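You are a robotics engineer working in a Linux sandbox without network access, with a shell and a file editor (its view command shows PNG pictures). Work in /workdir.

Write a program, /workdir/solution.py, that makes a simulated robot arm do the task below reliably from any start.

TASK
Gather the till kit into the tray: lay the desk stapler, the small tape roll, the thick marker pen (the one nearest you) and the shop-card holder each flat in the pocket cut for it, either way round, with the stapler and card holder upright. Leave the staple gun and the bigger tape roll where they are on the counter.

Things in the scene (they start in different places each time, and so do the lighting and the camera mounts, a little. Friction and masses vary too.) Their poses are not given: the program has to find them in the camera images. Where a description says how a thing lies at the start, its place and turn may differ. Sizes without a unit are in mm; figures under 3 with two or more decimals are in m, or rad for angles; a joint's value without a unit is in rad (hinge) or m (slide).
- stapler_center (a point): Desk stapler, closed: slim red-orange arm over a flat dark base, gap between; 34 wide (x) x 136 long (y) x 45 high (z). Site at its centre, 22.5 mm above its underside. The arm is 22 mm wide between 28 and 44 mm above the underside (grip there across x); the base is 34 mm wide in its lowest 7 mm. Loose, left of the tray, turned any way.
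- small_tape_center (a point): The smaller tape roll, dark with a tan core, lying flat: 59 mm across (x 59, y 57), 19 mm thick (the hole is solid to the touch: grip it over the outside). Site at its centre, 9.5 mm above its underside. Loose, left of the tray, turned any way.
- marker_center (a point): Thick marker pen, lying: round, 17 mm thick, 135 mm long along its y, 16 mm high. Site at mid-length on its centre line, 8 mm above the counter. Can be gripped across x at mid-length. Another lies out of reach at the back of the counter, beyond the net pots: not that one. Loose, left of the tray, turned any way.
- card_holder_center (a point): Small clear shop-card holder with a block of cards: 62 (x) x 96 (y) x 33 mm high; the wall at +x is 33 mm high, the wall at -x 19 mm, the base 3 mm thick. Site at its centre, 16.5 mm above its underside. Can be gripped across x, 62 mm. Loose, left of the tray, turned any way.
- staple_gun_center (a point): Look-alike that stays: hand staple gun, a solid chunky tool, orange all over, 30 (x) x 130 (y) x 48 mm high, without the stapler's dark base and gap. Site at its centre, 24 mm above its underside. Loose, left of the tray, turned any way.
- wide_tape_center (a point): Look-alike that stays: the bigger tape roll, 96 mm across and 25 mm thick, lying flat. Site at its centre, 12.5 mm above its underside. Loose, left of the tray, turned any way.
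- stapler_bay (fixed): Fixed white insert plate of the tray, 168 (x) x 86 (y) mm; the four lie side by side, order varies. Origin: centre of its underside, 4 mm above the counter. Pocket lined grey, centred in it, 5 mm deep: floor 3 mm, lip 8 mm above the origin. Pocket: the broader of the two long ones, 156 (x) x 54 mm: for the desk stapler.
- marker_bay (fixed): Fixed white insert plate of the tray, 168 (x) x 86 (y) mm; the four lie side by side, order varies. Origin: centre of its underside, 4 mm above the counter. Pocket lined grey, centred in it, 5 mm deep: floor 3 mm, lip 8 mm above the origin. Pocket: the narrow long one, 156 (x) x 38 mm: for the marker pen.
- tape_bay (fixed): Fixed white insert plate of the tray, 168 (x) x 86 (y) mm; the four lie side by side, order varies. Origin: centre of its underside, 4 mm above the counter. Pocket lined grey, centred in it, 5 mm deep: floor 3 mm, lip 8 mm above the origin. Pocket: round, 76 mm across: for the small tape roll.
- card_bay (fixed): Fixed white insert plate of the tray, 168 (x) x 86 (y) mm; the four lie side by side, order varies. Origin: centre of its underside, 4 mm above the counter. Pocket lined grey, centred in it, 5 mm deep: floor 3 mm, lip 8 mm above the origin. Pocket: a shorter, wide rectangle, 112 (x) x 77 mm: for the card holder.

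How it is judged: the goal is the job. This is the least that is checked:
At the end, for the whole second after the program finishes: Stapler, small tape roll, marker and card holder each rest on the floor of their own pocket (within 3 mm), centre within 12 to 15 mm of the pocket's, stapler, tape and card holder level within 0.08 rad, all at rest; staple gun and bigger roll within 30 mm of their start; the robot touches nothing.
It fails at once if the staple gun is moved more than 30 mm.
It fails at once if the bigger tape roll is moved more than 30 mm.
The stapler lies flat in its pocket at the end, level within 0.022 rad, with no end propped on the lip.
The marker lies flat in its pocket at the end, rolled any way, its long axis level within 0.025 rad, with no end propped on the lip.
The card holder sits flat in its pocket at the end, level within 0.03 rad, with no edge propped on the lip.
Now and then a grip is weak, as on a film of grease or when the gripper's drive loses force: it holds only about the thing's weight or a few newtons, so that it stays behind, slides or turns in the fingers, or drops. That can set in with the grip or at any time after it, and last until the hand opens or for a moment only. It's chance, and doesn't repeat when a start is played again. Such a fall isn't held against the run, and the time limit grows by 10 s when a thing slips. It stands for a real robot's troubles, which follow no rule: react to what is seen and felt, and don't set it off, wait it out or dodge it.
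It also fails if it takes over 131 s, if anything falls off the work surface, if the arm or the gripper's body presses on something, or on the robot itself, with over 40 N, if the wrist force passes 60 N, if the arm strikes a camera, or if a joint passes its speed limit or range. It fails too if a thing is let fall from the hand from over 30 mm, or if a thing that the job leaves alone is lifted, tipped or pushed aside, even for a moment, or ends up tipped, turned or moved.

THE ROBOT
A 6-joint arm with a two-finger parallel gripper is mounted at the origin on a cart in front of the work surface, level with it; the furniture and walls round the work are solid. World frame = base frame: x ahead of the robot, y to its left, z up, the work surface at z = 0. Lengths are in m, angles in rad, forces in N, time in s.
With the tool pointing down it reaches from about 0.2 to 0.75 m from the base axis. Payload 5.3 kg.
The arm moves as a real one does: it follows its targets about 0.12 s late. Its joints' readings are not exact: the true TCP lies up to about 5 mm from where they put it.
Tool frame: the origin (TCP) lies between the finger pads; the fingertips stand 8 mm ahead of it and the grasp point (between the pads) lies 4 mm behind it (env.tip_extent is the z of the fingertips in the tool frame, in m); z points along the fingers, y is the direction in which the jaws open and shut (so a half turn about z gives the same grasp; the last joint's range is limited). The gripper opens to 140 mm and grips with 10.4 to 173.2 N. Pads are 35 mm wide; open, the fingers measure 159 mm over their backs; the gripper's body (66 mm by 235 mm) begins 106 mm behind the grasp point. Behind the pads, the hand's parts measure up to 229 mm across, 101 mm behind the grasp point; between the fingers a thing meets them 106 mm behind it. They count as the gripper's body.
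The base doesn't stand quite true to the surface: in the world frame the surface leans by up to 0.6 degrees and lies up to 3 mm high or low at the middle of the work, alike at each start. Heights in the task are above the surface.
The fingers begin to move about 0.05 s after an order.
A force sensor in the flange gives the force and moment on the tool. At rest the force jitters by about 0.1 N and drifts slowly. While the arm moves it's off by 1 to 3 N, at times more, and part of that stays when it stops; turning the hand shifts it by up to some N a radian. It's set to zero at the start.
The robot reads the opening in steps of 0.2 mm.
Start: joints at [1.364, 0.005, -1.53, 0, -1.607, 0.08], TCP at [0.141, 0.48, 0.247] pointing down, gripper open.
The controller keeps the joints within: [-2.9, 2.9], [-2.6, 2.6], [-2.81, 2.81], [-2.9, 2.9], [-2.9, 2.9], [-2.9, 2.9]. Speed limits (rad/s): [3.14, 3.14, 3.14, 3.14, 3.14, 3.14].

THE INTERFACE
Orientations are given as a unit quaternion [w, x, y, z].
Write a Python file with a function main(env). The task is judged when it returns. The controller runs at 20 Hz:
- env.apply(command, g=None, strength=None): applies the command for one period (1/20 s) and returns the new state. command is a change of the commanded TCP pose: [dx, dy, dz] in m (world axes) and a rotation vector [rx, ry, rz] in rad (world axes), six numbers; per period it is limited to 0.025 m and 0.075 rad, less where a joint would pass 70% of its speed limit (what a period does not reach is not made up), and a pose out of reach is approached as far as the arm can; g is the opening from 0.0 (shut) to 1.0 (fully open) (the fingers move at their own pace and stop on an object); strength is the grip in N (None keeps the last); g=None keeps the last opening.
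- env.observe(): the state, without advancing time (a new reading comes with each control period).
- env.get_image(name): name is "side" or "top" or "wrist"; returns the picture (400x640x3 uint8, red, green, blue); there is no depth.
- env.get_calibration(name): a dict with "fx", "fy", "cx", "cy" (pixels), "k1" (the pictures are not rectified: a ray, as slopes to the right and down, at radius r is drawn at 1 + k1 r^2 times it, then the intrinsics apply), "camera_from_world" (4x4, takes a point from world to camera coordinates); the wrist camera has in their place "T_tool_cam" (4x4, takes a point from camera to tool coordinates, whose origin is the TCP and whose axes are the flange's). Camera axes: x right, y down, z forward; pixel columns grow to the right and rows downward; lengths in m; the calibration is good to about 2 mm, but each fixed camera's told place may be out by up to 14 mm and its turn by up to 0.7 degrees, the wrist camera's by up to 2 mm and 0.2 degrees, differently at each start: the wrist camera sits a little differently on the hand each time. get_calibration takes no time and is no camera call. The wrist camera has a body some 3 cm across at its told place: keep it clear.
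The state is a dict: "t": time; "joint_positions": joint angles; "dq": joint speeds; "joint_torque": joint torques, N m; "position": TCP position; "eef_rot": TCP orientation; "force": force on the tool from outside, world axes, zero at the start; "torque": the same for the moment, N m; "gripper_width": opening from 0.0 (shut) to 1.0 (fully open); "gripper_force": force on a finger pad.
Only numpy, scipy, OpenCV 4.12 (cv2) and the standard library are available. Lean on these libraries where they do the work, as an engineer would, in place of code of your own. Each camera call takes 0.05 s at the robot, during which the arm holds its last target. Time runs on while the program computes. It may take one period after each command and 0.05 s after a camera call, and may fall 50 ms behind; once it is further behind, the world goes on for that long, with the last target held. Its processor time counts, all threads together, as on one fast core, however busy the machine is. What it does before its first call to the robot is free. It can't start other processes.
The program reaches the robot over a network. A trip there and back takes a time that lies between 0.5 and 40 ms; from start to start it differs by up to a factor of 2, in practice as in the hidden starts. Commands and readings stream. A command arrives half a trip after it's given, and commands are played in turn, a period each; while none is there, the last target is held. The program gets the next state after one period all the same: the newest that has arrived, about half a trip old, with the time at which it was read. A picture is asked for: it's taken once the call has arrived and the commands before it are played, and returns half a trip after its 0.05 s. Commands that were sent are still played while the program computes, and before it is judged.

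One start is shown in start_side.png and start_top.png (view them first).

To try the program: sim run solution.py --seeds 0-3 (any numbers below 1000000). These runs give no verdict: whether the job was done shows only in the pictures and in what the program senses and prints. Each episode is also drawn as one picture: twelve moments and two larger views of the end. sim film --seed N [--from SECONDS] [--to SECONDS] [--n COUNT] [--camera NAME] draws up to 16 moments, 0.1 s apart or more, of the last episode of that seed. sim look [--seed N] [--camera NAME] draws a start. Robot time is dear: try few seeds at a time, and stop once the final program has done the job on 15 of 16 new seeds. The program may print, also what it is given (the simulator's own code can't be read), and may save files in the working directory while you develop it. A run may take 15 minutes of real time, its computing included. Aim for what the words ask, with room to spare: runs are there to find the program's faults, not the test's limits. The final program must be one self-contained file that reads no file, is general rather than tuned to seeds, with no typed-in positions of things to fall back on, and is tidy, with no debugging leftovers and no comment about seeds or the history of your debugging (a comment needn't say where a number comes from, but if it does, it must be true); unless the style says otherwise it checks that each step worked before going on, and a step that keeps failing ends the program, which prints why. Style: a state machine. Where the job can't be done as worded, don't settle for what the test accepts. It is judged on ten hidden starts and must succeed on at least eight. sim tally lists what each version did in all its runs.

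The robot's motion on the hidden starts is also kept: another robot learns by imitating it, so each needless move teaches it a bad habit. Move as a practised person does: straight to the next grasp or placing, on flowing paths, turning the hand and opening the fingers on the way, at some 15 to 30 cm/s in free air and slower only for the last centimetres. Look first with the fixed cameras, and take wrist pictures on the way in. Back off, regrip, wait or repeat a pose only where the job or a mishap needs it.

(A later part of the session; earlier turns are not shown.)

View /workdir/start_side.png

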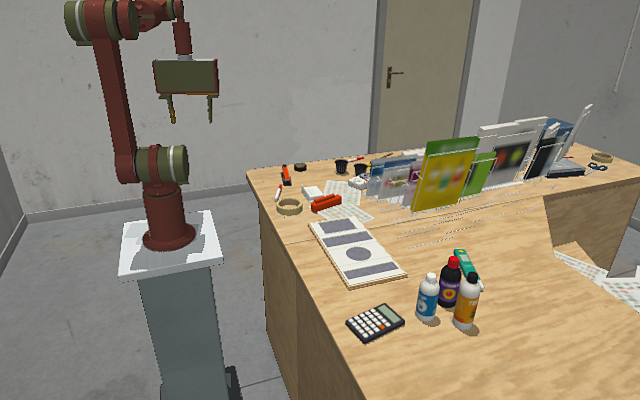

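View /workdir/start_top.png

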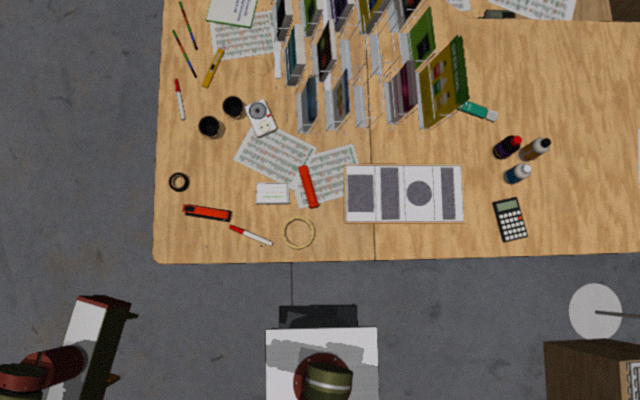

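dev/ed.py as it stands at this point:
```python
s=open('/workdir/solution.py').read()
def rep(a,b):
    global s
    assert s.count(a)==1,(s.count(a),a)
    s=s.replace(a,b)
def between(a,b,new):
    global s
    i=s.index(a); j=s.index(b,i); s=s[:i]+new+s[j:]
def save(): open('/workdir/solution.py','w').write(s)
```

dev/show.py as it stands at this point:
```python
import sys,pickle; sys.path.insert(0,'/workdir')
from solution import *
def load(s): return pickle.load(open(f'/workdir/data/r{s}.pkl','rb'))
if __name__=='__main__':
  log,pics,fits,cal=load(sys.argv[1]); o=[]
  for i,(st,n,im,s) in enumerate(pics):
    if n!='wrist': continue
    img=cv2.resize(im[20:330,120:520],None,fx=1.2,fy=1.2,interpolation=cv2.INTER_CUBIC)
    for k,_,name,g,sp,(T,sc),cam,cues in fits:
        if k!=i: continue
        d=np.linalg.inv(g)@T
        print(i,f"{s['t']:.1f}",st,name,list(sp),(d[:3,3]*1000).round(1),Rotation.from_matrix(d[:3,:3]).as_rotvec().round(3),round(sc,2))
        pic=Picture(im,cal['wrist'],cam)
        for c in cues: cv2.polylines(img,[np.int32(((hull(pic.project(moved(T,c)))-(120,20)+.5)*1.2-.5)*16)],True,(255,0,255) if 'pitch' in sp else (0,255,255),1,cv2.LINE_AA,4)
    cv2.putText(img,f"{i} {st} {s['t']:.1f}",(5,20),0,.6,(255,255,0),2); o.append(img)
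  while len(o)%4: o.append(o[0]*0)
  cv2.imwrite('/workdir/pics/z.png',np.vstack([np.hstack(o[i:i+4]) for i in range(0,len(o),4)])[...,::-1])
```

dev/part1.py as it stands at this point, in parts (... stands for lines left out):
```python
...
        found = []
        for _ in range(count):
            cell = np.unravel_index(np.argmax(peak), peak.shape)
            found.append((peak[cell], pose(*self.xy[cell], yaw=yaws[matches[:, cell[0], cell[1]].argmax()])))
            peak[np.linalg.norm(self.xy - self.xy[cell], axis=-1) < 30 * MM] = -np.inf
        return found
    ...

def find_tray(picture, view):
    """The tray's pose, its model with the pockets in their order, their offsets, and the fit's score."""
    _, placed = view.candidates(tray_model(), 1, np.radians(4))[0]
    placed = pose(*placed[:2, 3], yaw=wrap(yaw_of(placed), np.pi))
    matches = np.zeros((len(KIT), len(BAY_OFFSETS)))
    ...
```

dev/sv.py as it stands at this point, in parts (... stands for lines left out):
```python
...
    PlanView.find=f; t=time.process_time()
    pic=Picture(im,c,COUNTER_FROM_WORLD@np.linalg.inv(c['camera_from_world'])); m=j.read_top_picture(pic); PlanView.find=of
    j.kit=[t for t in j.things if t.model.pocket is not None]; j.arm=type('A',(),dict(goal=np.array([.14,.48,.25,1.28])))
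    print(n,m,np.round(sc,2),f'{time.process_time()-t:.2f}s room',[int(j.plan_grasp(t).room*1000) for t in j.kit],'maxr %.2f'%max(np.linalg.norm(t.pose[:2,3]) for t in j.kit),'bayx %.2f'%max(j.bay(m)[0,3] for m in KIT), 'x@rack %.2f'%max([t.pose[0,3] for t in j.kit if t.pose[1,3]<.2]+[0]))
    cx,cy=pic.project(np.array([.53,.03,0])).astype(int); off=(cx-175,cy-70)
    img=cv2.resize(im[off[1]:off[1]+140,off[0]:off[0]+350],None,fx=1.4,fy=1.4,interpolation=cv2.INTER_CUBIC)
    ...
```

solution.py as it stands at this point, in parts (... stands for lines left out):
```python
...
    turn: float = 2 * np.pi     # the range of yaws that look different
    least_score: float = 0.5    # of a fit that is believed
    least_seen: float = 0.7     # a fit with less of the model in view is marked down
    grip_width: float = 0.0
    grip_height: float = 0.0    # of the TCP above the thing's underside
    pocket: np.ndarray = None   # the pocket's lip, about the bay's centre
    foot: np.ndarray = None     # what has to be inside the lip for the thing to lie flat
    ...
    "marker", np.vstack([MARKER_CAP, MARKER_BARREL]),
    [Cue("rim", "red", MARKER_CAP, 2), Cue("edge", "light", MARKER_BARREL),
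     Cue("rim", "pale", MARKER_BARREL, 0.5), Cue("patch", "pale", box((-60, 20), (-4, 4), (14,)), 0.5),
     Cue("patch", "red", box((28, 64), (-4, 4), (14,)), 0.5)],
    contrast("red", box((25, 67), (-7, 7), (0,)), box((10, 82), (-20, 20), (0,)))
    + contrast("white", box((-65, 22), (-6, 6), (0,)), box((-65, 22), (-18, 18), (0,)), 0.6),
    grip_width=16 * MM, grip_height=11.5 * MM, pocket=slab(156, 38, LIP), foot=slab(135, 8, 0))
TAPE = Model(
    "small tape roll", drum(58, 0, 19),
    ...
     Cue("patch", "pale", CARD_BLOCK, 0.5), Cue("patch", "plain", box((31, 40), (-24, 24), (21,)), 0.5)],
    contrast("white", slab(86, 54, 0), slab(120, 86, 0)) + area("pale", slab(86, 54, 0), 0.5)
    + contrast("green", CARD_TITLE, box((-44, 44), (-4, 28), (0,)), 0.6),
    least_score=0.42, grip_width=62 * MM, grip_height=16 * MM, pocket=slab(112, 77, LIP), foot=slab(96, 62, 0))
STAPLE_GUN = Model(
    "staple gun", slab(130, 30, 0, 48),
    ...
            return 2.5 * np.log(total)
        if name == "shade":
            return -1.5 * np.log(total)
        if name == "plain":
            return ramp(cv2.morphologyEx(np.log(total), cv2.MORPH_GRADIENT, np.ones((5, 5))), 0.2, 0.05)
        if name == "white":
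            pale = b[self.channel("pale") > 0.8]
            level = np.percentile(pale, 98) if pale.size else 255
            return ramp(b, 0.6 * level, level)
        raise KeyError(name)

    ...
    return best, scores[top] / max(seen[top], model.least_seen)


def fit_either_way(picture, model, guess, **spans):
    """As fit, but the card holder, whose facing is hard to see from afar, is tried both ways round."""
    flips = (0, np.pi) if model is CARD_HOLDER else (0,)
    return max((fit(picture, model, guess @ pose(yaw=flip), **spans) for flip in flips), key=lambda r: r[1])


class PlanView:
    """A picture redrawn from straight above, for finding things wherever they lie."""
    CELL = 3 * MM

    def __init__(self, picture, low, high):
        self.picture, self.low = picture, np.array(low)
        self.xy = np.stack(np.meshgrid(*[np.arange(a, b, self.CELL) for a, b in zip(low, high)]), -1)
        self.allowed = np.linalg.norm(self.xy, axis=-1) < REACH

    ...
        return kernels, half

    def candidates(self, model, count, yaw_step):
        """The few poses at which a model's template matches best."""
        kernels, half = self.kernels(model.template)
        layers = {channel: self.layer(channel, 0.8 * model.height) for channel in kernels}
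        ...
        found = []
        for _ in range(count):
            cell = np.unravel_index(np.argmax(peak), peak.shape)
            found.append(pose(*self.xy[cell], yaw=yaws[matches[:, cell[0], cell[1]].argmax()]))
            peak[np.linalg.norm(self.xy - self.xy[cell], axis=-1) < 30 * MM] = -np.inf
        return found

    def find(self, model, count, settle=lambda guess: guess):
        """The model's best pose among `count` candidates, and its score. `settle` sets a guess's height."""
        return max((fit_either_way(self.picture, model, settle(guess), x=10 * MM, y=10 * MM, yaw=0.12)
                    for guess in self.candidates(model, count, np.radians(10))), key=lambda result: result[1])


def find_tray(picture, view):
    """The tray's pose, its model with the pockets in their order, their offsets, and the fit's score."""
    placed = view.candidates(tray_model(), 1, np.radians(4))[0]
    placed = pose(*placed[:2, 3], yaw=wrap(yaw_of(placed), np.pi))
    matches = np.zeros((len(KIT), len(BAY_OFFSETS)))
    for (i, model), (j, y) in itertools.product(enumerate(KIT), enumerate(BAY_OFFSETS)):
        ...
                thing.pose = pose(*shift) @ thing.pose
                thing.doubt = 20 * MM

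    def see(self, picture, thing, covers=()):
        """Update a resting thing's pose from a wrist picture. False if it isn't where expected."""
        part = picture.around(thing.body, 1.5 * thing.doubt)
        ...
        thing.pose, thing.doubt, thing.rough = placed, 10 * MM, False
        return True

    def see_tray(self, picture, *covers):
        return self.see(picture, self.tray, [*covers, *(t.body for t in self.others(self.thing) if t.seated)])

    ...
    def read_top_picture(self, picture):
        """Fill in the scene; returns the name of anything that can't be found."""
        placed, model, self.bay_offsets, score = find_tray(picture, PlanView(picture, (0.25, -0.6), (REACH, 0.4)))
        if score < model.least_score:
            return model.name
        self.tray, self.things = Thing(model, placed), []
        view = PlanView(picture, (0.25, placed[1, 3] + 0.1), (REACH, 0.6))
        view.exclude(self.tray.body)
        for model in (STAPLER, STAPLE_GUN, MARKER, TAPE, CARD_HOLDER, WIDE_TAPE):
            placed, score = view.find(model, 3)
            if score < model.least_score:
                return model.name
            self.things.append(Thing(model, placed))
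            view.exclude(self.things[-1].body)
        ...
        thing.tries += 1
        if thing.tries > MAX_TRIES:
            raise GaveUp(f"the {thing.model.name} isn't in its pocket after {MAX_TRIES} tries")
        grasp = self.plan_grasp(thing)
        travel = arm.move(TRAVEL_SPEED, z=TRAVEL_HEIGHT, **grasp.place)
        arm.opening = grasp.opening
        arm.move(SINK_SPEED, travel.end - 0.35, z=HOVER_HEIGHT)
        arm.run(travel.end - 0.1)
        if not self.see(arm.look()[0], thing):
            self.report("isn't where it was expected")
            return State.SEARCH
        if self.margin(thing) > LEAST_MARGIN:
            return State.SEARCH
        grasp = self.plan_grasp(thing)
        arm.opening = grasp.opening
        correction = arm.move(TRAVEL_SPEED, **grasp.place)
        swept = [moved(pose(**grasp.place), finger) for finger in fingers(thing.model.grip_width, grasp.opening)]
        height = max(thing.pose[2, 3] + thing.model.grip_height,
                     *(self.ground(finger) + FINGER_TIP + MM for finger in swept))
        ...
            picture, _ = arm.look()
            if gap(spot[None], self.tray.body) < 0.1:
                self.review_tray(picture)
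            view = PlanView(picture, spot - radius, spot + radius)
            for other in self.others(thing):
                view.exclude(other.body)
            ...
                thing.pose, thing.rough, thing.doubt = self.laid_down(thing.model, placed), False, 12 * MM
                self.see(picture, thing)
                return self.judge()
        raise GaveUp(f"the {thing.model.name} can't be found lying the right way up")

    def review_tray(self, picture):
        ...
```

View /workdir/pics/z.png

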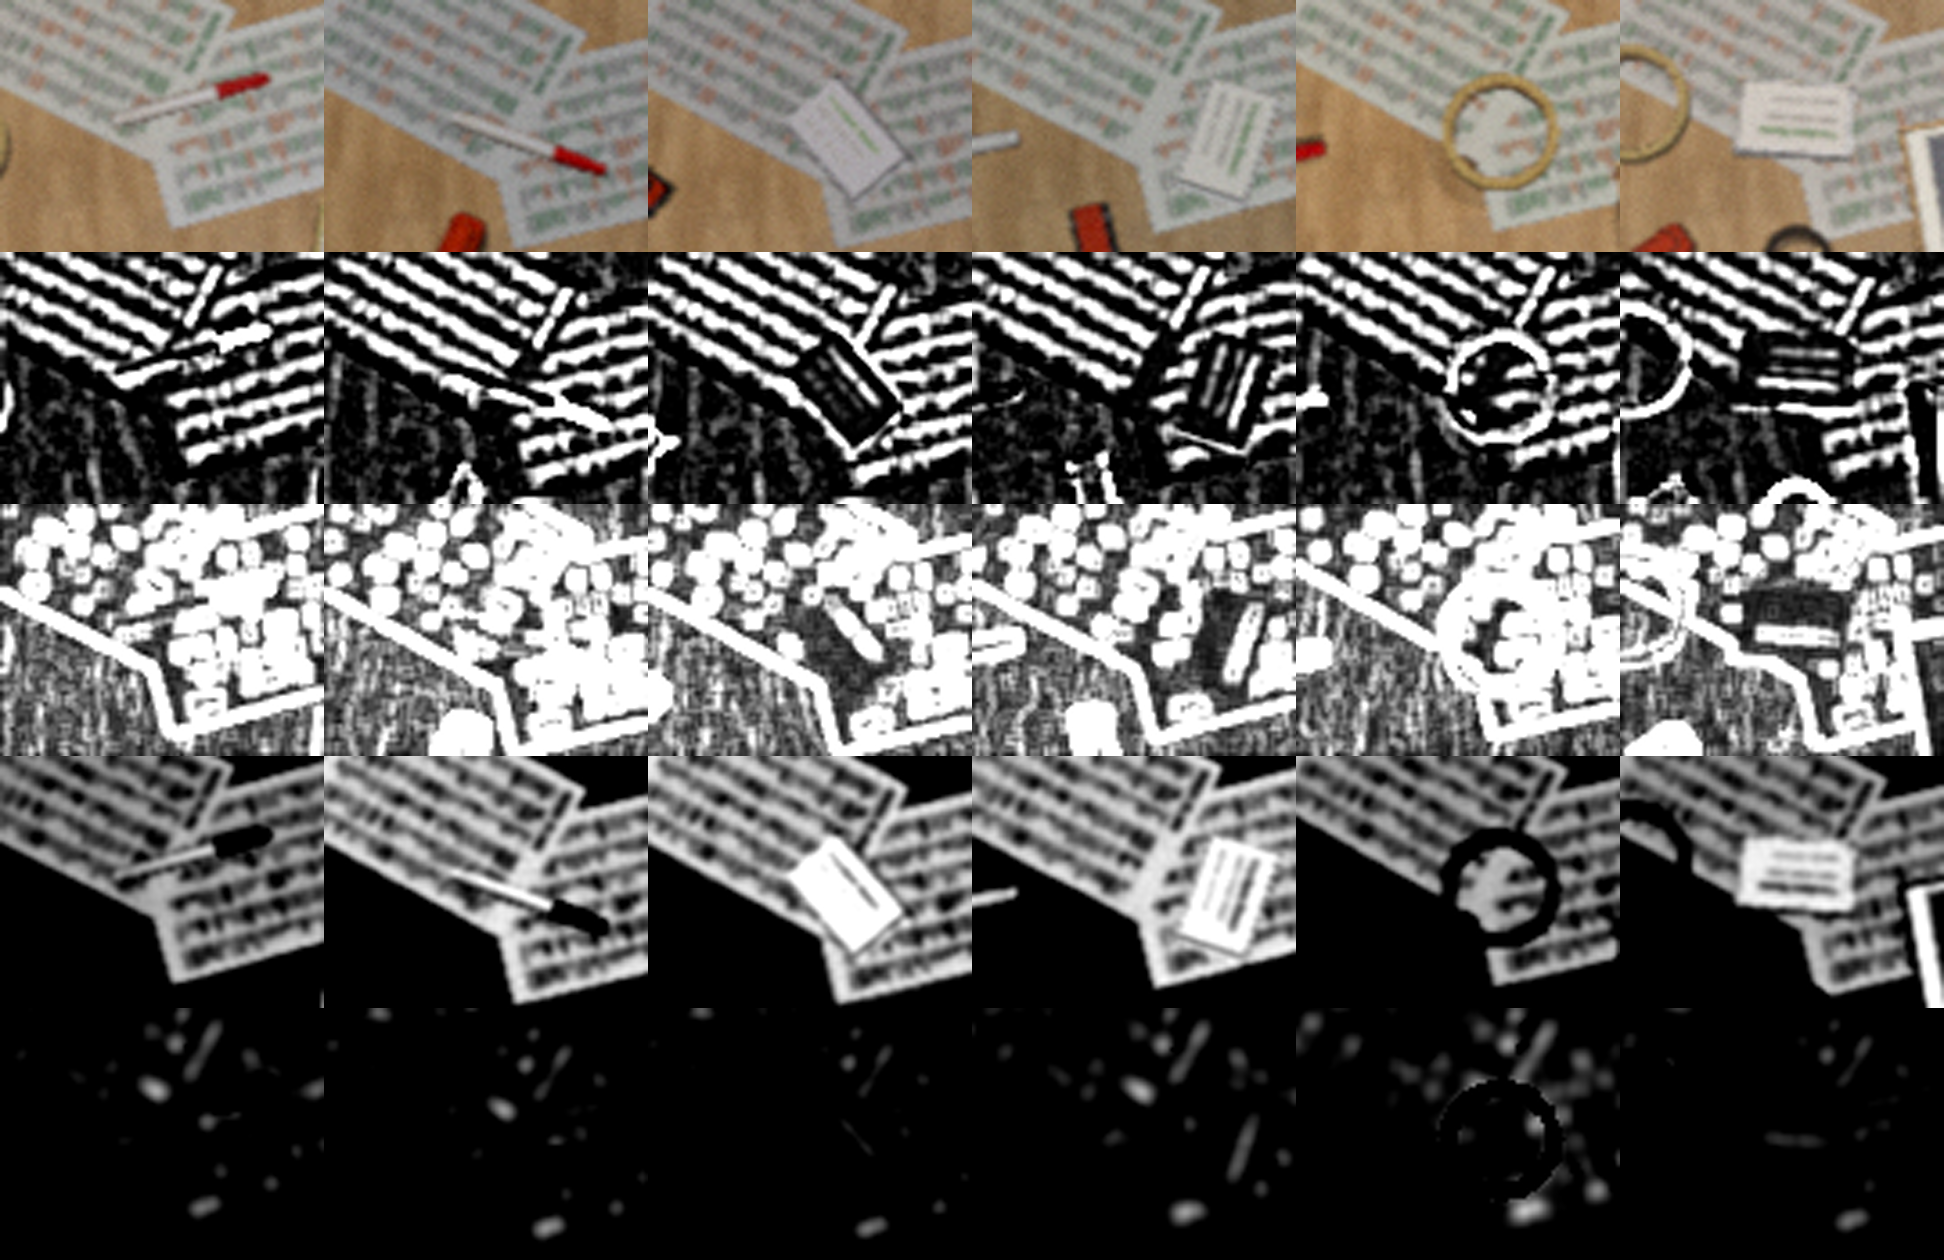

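```bash
cd /workdir/dev; python3 - <<'E'
from ed import *
between("    def find(self, model, count","def find_tray",'''    def find(self, model, count, settle=lambda guess: guess):
        """The model's best pose among `count` candidates, and its score. `settle` sets a guess's height."""
        results = []
        for match, guess in self.candidates(model, count, np.radians(10)):
            placed, score = fit(self.picture, model, settle(guess), x=10 * MM, y=10 * MM, yaw=0.12)
            results.append((self.template_weight * match + score, placed, score))
        return max(results, key=lambda result: result[0])[1:]


''')
rep("The few poses at which a model's template matches best.","The few (match, pose) pairs at which a model's template matches best.")
rep("found.append(pose(*self.xy[cell], yaw=yaws[matches[:, cell[0], cell[1]].argmax()]))","found.append((peak[cell], pose(*self.xy[cell], yaw=yaws[matches[:, cell[0], cell[1]].argmax()])))")
rep("    placed = view.candidates(","    _, placed = view.candidates(")
rep("""    def __init__(self, picture, low, high):
        self.picture, self.low = picture, np.array(low)
""","""    def __init__(self, picture, low, high, template_weight=1.5):
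        self.picture, self.low, self.template_weight = picture, np.array(low), template_weight
""")
between("def fit_either_way","class PlanView","")
rep("    grip_width: float = 0.0\n","    mistaken: np.ndarray = None     # the other way round, which looks much the same from afar\n    grip_width: float = 0.0\n")
rep("    least_score=0.42, grip","    least_score=0.42, mistaken=pose(yaw=np.pi),\n    grip")
rep("    grip_width=16 * MM","    mistaken=pose(x=91.5 * MM, yaw=np.pi),\n    grip_width=16 * MM")
rep('''     Cue("patch", "red", box((28, 64), (-4, 4), (14,)), 0.5)],''','''     Cue("patch", "plain", box((-60, 18), (-2, 2), (15,))),
     Cue("patch", "red", box((28, 64), (-4, 4), (14,)), 0.5)],''')
rep("box((-65, 22), (-18, 18), (0,)), 0.6)","box((-65, 22), (-18, 18), (0,)))")
rep("ramp(cv2.morphologyEx(np.log(total), cv2.MORPH_GRADIENT, np.ones((5, 5))), 0.2, 0.05)","ramp(cv2.dilate(print_marks, np.ones((3, 3))), 0.1, 0.03)")
rep('''        if name == "plain":
''','''        if name == "plain":
            print_marks = cv2.morphologyEx(np.log(total), cv2.MORPH_BLACKHAT, np.ones((7, 7)))
''')
rep("ramp(b, 0.6 * level, level)","ramp(b, 0.5 * level, level) ** 2")
between("    def see(self","    def see_tray",'''    def see(self, picture, thing, covers=(), either_way=False):
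        """Update a resting thing's pose from a wrist picture. False if it isn't where expected."""
        model, guesses, results = thing.model, [thing.pose], []
        if either_way and model.mistaken is not None:
            guesses.append(thing.pose @ model.mistaken)
        part = picture.around(np.vstack([moved(guess, model.body) for guess in guesses]), 1.5 * thing.doubt)
        for points in covers:
            part.hide(points)
        for guess in guesses:
            turn = 0.05 if thing is self.tray else 0.1
            results.append((*fit(part, model, guess, x=thing.doubt, y=thing.doubt, yaw=turn), guess))
        placed, score, guess = max(results, key=lambda result: result[1])
        if score < model.least_score:
            return False
        if thing.rough:
            self.correct_rough_things(placed[:2, 3] - guess[:2, 3])
        thing.pose, thing.doubt, thing.rough = placed, 10 * MM, False
        return True

''')
rep("if not self.see(arm.look()[0], thing):","if not self.see(arm.look()[0], thing, either_way=thing.rough):")
rep("""        grasp = self.plan_grasp(thing)
        arm.opening = grasp.opening
        correction""","""        grasp = self.plan_grasp(thing)
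        if np.hypot(grasp.place["x"] - arm.goal[0], grasp.place["y"] - arm.goal[1]) > 40 * MM:
            return State.REACH
        arm.opening = grasp.opening
        correction""")
between("            view = PlanView(picture, spot","        raise GaveUp(f\"the {thing.model.name} can't be found",'''            view = PlanView(picture, spot - radius, spot + radius, template_weight=0.2)
            for other in self.others(thing):
                view.exclude(other.body)
            placed, _ = view.find(thing.model, 6, lambda guess: self.laid_down(thing.model, guess))
            thing.pose, thing.rough, thing.doubt = self.laid_down(thing.model, placed), False, 12 * MM
            if self.see(picture, thing, either_way=True):
                return self.judge()
''')
rep("""            if score < model.least_score:
                return model.name
            self.things""","""            if score < 0.7 * model.least_score:     # the wrist camera confirms each thing before it is gripped
                return model.name
            self.things""")
save()
E
sed -i 's/^    print(n,m,/    old.append((n,[t.pose for t in j.things]))\n    if 0 or m or min(sc)<.5 or sc[2]<.66: print(n,m,/; s/^o=\[\];S=\[\]/o=[];old=[]/' sv.py; python3 sv.py
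cat > wv.py <<'E'
from show import *
import glob,re
M={m.name:m for m in KIT}
def wp(im,cal,cam,w):
    tool=cam@np.linalg.inv(cal['T_tool_cam']); p=Picture(im,cal,cam)
    for f in fingers(w,w,(-.105,FINGER_TIP)): p.hide(moved(tool,f))
    for s in(-1,1): p.hide(moved(tool,box((-33,33),(s*w/2/MM,s*118),(-110,-125))))
    p.hide(moved(tool,box((-33,33),(-118,118),(-120,-150)))); return p
for f in sorted(glob.glob('../data/r[0-9]*.pkl')):
    n=int(re.findall(r'\d+',f)[0]); log,pics,fits,cal=load(n); out=[]
    best={}
    for x in fits:
        if x[1] in('reach','check') and x[2] in M and (x[0] not in best or x[5][1]>best[x[0]][5][1]): best[x[0]]=x
    for k,st,name,g,sp,(T,sc),cam,_ in best.values():
        m=M[name]
        if m.mistaken is None: continue
        p=wp(pics[k][2],cal['wrist'],cam,pics[k][3]['gripper_width']*.14)
        a=fit(p,m,T,x=.02,y=.02,yaw=.1); b=fit(p,m,T@m.mistaken,x=.02,y=.02,yaw=.1)
        spot=T[:2,3]; v=PlanView(p,spot-.16,spot+.16,.2); P,s=v.find(m,6,lambda g:g@pose(z=T[2,3]))
        out.append(f"{name[:4]}/{st[:2]} {a[1]:.2f} {b[1]:.2f} d{np.linalg.norm(a[0][:2,3]-spot)*1000:.0f} s{np.linalg.norm(P[:2,3]-spot)*1000:.0f}")
    print(n,' | '.join(out))
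E
python3 wv.py
```

View /workdir/pics/t0.png

View /workdir/pics/t1.png

```text
0 None [0.8  0.93 0.9  0.86 0.72 0.49] 1.09s room [1000, 1000, 1000, 1000] maxr 0.69 bayx 0.55 x@rack 0.58
4 None [0.79 0.85 0.79 0.87 0.51 0.44] 1.05s room [53, 25, 20, 28] maxr 0.61 bayx 0.56 x@rack 0.58
6 None [0.8  0.84 0.86 0.84 0.53 0.47] 1.15s room [74, 34, 1000, 44] maxr 0.71 bayx 0.53 x@rack 0.00
16 None [0.81 0.88 0.89 0.91 0.62 0.46] 1.11s room [77, 21, 1000, 1000] maxr 0.67 bayx 0.54 x@rack 0.45
18 None [0.79 0.88 0.9  0.89 0.67 0.46] 1.01s room [1000, 78, 1000, 1000] maxr 0.68 bayx 0.54 x@rack 0.58
19 None [0.81 0.88 0.6  0.84 0.68 0.48] 1.03s room [74, 1000, 1000, 1000] maxr 0.72 bayx 0.55 x@rack 0.61
21 None [0.81 0.82 0.61 0.83 0.64 0.59] 1.11s room [28, 46, 1000, 1000] maxr 0.66 bayx 0.57 x@rack 0.63
101 None [0.79 0.93 0.68 0.89 0.63 0.5 ] 1.06s room [1000, 26, 24, 1000] maxr 0.65 bayx 0.56 x@rack 0.57
104 None [0.8  0.89 0.67 0.9  0.65 0.45] 1.03s room [1000, 1000, 1000, 26] maxr 0.69 bayx 0.51 x@rack 0.51
107 None [0.79 0.91 0.91 0.89 0.63 0.47] 1.11s room [25, 70, 19, 1000] maxr 0.59 bayx 0.51 x@rack 0.44
109 None [0.83 0.84 0.92 0.91 0.6  0.48] 1.03s room [53, 30, 27, 46] maxr 0.67 bayx 0.47 x@rack 0.00
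113 None [0.82 0.91 0.86 0.86 0.49 0.57] 1.13s room [70, 1000, 21, 1000] maxr 0.63 bayx 0.51 x@rack 0.55
115 None [0.79 0.82 0.88 0.84 0.57 0.49] 0.99s room [1000, 1000, 1000, 1000] maxr 0.69 bayx 0.52 x@rack 0.44
116 None [0.77 0.92 0.88 0.83 0.61 0.49] 1.03s room [39, 32, 24, 31] maxr 0.68 bayx 0.50 x@rack 0.00
118 None [0.81 0.91 0.91 0.92 0.43 0.58] 1.14s room [61, 1000, 1000, 1000] maxr 0.62 bayx 0.52 x@rack 0.58
121 None [0.82 0.92 0.9  0.86 0.71 0.49] 1.05s room [1000, 31, 40, 46] maxr 0.65 bayx 0.47 x@rack 0.00
127 None [0.83 0.9  0.91 0.91 0.45 0.57] 1.12s room [1000, 1000, 1000, 1000] maxr 0.62 bayx 0.50 x@rack 0.58
131 None [0.8  0.94 0.65 0.89 0.65 0.65] 1.01s room [36, 1000, 26, 39] maxr 0.71 bayx 0.54 x@rack 0.58
132 None [0.83 0.95 0.91 0.91 0.65 0.35] 1.05s room [1000, 54, 41, 1000] maxr 0.70 bayx 0.52 x@rack 0.00
133 None [0.77 0.93 0.92 0.83 0.5  0.56] 1.03s room [1000, 31, 1000, 44] maxr 0.66 bayx 0.55 x@rack 0.58
138 None [0.81 0.89 0.88 0.7  0.49 0.48] 1.03s room [1000, 1000, 1000, 67] maxr 0.68 bayx 0.56 x@rack 0.60
139 None [0.8  0.92 0.92 0.84 0.74 0.47] 1.11s room [1000, 1000, 1000, 1000] maxr 0.68 bayx 0.53 x@rack 0.43
0 card/re 0.42 0.44 d0 s20 | card/ch 0.61 0.45 d0 s105 | mark/re 0.88 0.61 d0 s0 | mark/ch 0.85 0.58 d0 s0
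1 mark/re 0.78 0.60 d0 s0 | mark/ch 0.76 0.54 d0 s0 | card/re 0.62 0.41 d0 s0 | card/ch 0.57 0.43 d0 s0
10 card/re 0.57 0.40 d0 s0 | card/ch 0.62 0.46 d0 s1 | mark/re 0.78 0.53 d1 s0 | mark/ch 0.75 0.42 d0 s1
11 mark/re 0.84 0.48 d0 s0 | mark/ch 0.81 0.55 d0 s0 | card/re 0.66 0.53 d0 s0 | card/re 0.63 0.50 d0 s0 | card/ch 0.53 0.43 d0 s2
12 mark/re 0.80 0.60 d0 s0 | mark/ch 0.74 0.34 d0 s0 | card/re 0.63 0.51 d0 s0 | card/ch 0.59 0.42 d0 s117
13 card/re 0.65 0.50 d0 s91 | card/ch 0.55 0.42 d0 s0 | mark/re 0.79 0.63 d0 s0 | mark/ch 0.76 0.32 d0 s0
14 card/re 0.62 0.51 d0 s0 | card/ch 0.52 0.43 d0 s29 | mark/re 0.69 0.45 d0 s0 | mark/ch 0.64 0.45 d0 s0
15 mark/re 0.75 0.58 d0 s0 | mark/ch 0.72 0.41 d0 s0 | card/re 0.59 0.47 d0 s0 | card/ch 0.51 0.40 d0 s115
16 card/re 0.58 0.52 d0 s0 | card/ch 0.56 0.42 d0 s117 | mark/re 0.77 0.56 d0 s0 | mark/ch 0.73 0.50 d0 s0
17 card/re 0.69 0.50 d0 s1 | card/re 0.69 0.53 d0 s0 | card/ch 0.61 0.45 d0 s0 | mark/re 0.81 0.54 d0 s0 | mark/ch 0.75 0.36 d0 s0
18 mark/re 0.83 0.56 d0 s0 | mark/ch 0.75 0.38 d0 s0 | card/re 0.71 0.52 d0 s0 | card/ch 0.57 0.43 d0 s0
19 mark/re 0.56 0.45 d0 s18 | mark/ch 0.57 0.43 d0 s0 | card/re 0.60 0.49 d0 s0 | card/ch 0.53 0.42 d0 s59
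2 card/re 0.59 0.47 d0 s0 | card/ch 0.63 0.48 d0 s142 | mark/re 0.77 0.46 d0 s0 | mark/ch 0.78 0.36 d0 s0
20 card/re 0.62 0.51 d0 s0 | card/ch 0.57 0.42 d0 s0 | mark/re 0.82 0.55 d0 s0 | mark/ch 0.76 0.34 d0 s0
21 card/re 0.57 0.49 d0 s0 | card/re 0.61 0.51 d0 s0 | card/ch 0.58 0.44 d0 s0 | mark/re 0.56 0.50 d0 s111
3 mark/re 0.88 0.63 d0 s0 | mark/ch 0.81 0.56 d0 s2 | card/re 0.70 0.55 d0 s0 | card/ch 0.60 0.46 d0 s176
4 card/re 0.64 0.52 d0 s0 | card/ch 0.55 0.43 d0 s98 | mark/re 0.81 0.63 d0 s0 | mark/ch 0.80 0.54 d0 s0
5 card/re 0.64 0.60 d0 s1 | card/ch 0.60 0.44 d0 s155 | mark/re 0.49 0.26 d1 s103 | mark/ch 0.74 0.33 d0 s0
6 mark/re 0.86 0.57 d0 s0 | mark/ch 0.85 0.60 d0 s0 | card/re 0.59 0.50 d0 s0 | card/ch 0.51 0.39 d0 s0
7 mark/re 0.78 0.43 d1 s1 | mark/ch 0.77 0.35 d0 s0 | card/re 0.70 0.52 d0 s92 | card/ch 0.64 0.47 d0 s152
8 mark/re 0.71 0.56 d0 s14 | mark/ch 0.74 0.34 d0 s0 | card/re 0.62 0.48 d0 s0 | card/ch 0.61 0.47 d0 s173
9 card/re 0.53 0.42 d0 s0 | card/ch 0.52 0.39 d0 s178 | mark/re 0.78 0.58 d0 s0 | mark/ch 0.71 0.47 d0 s0
```

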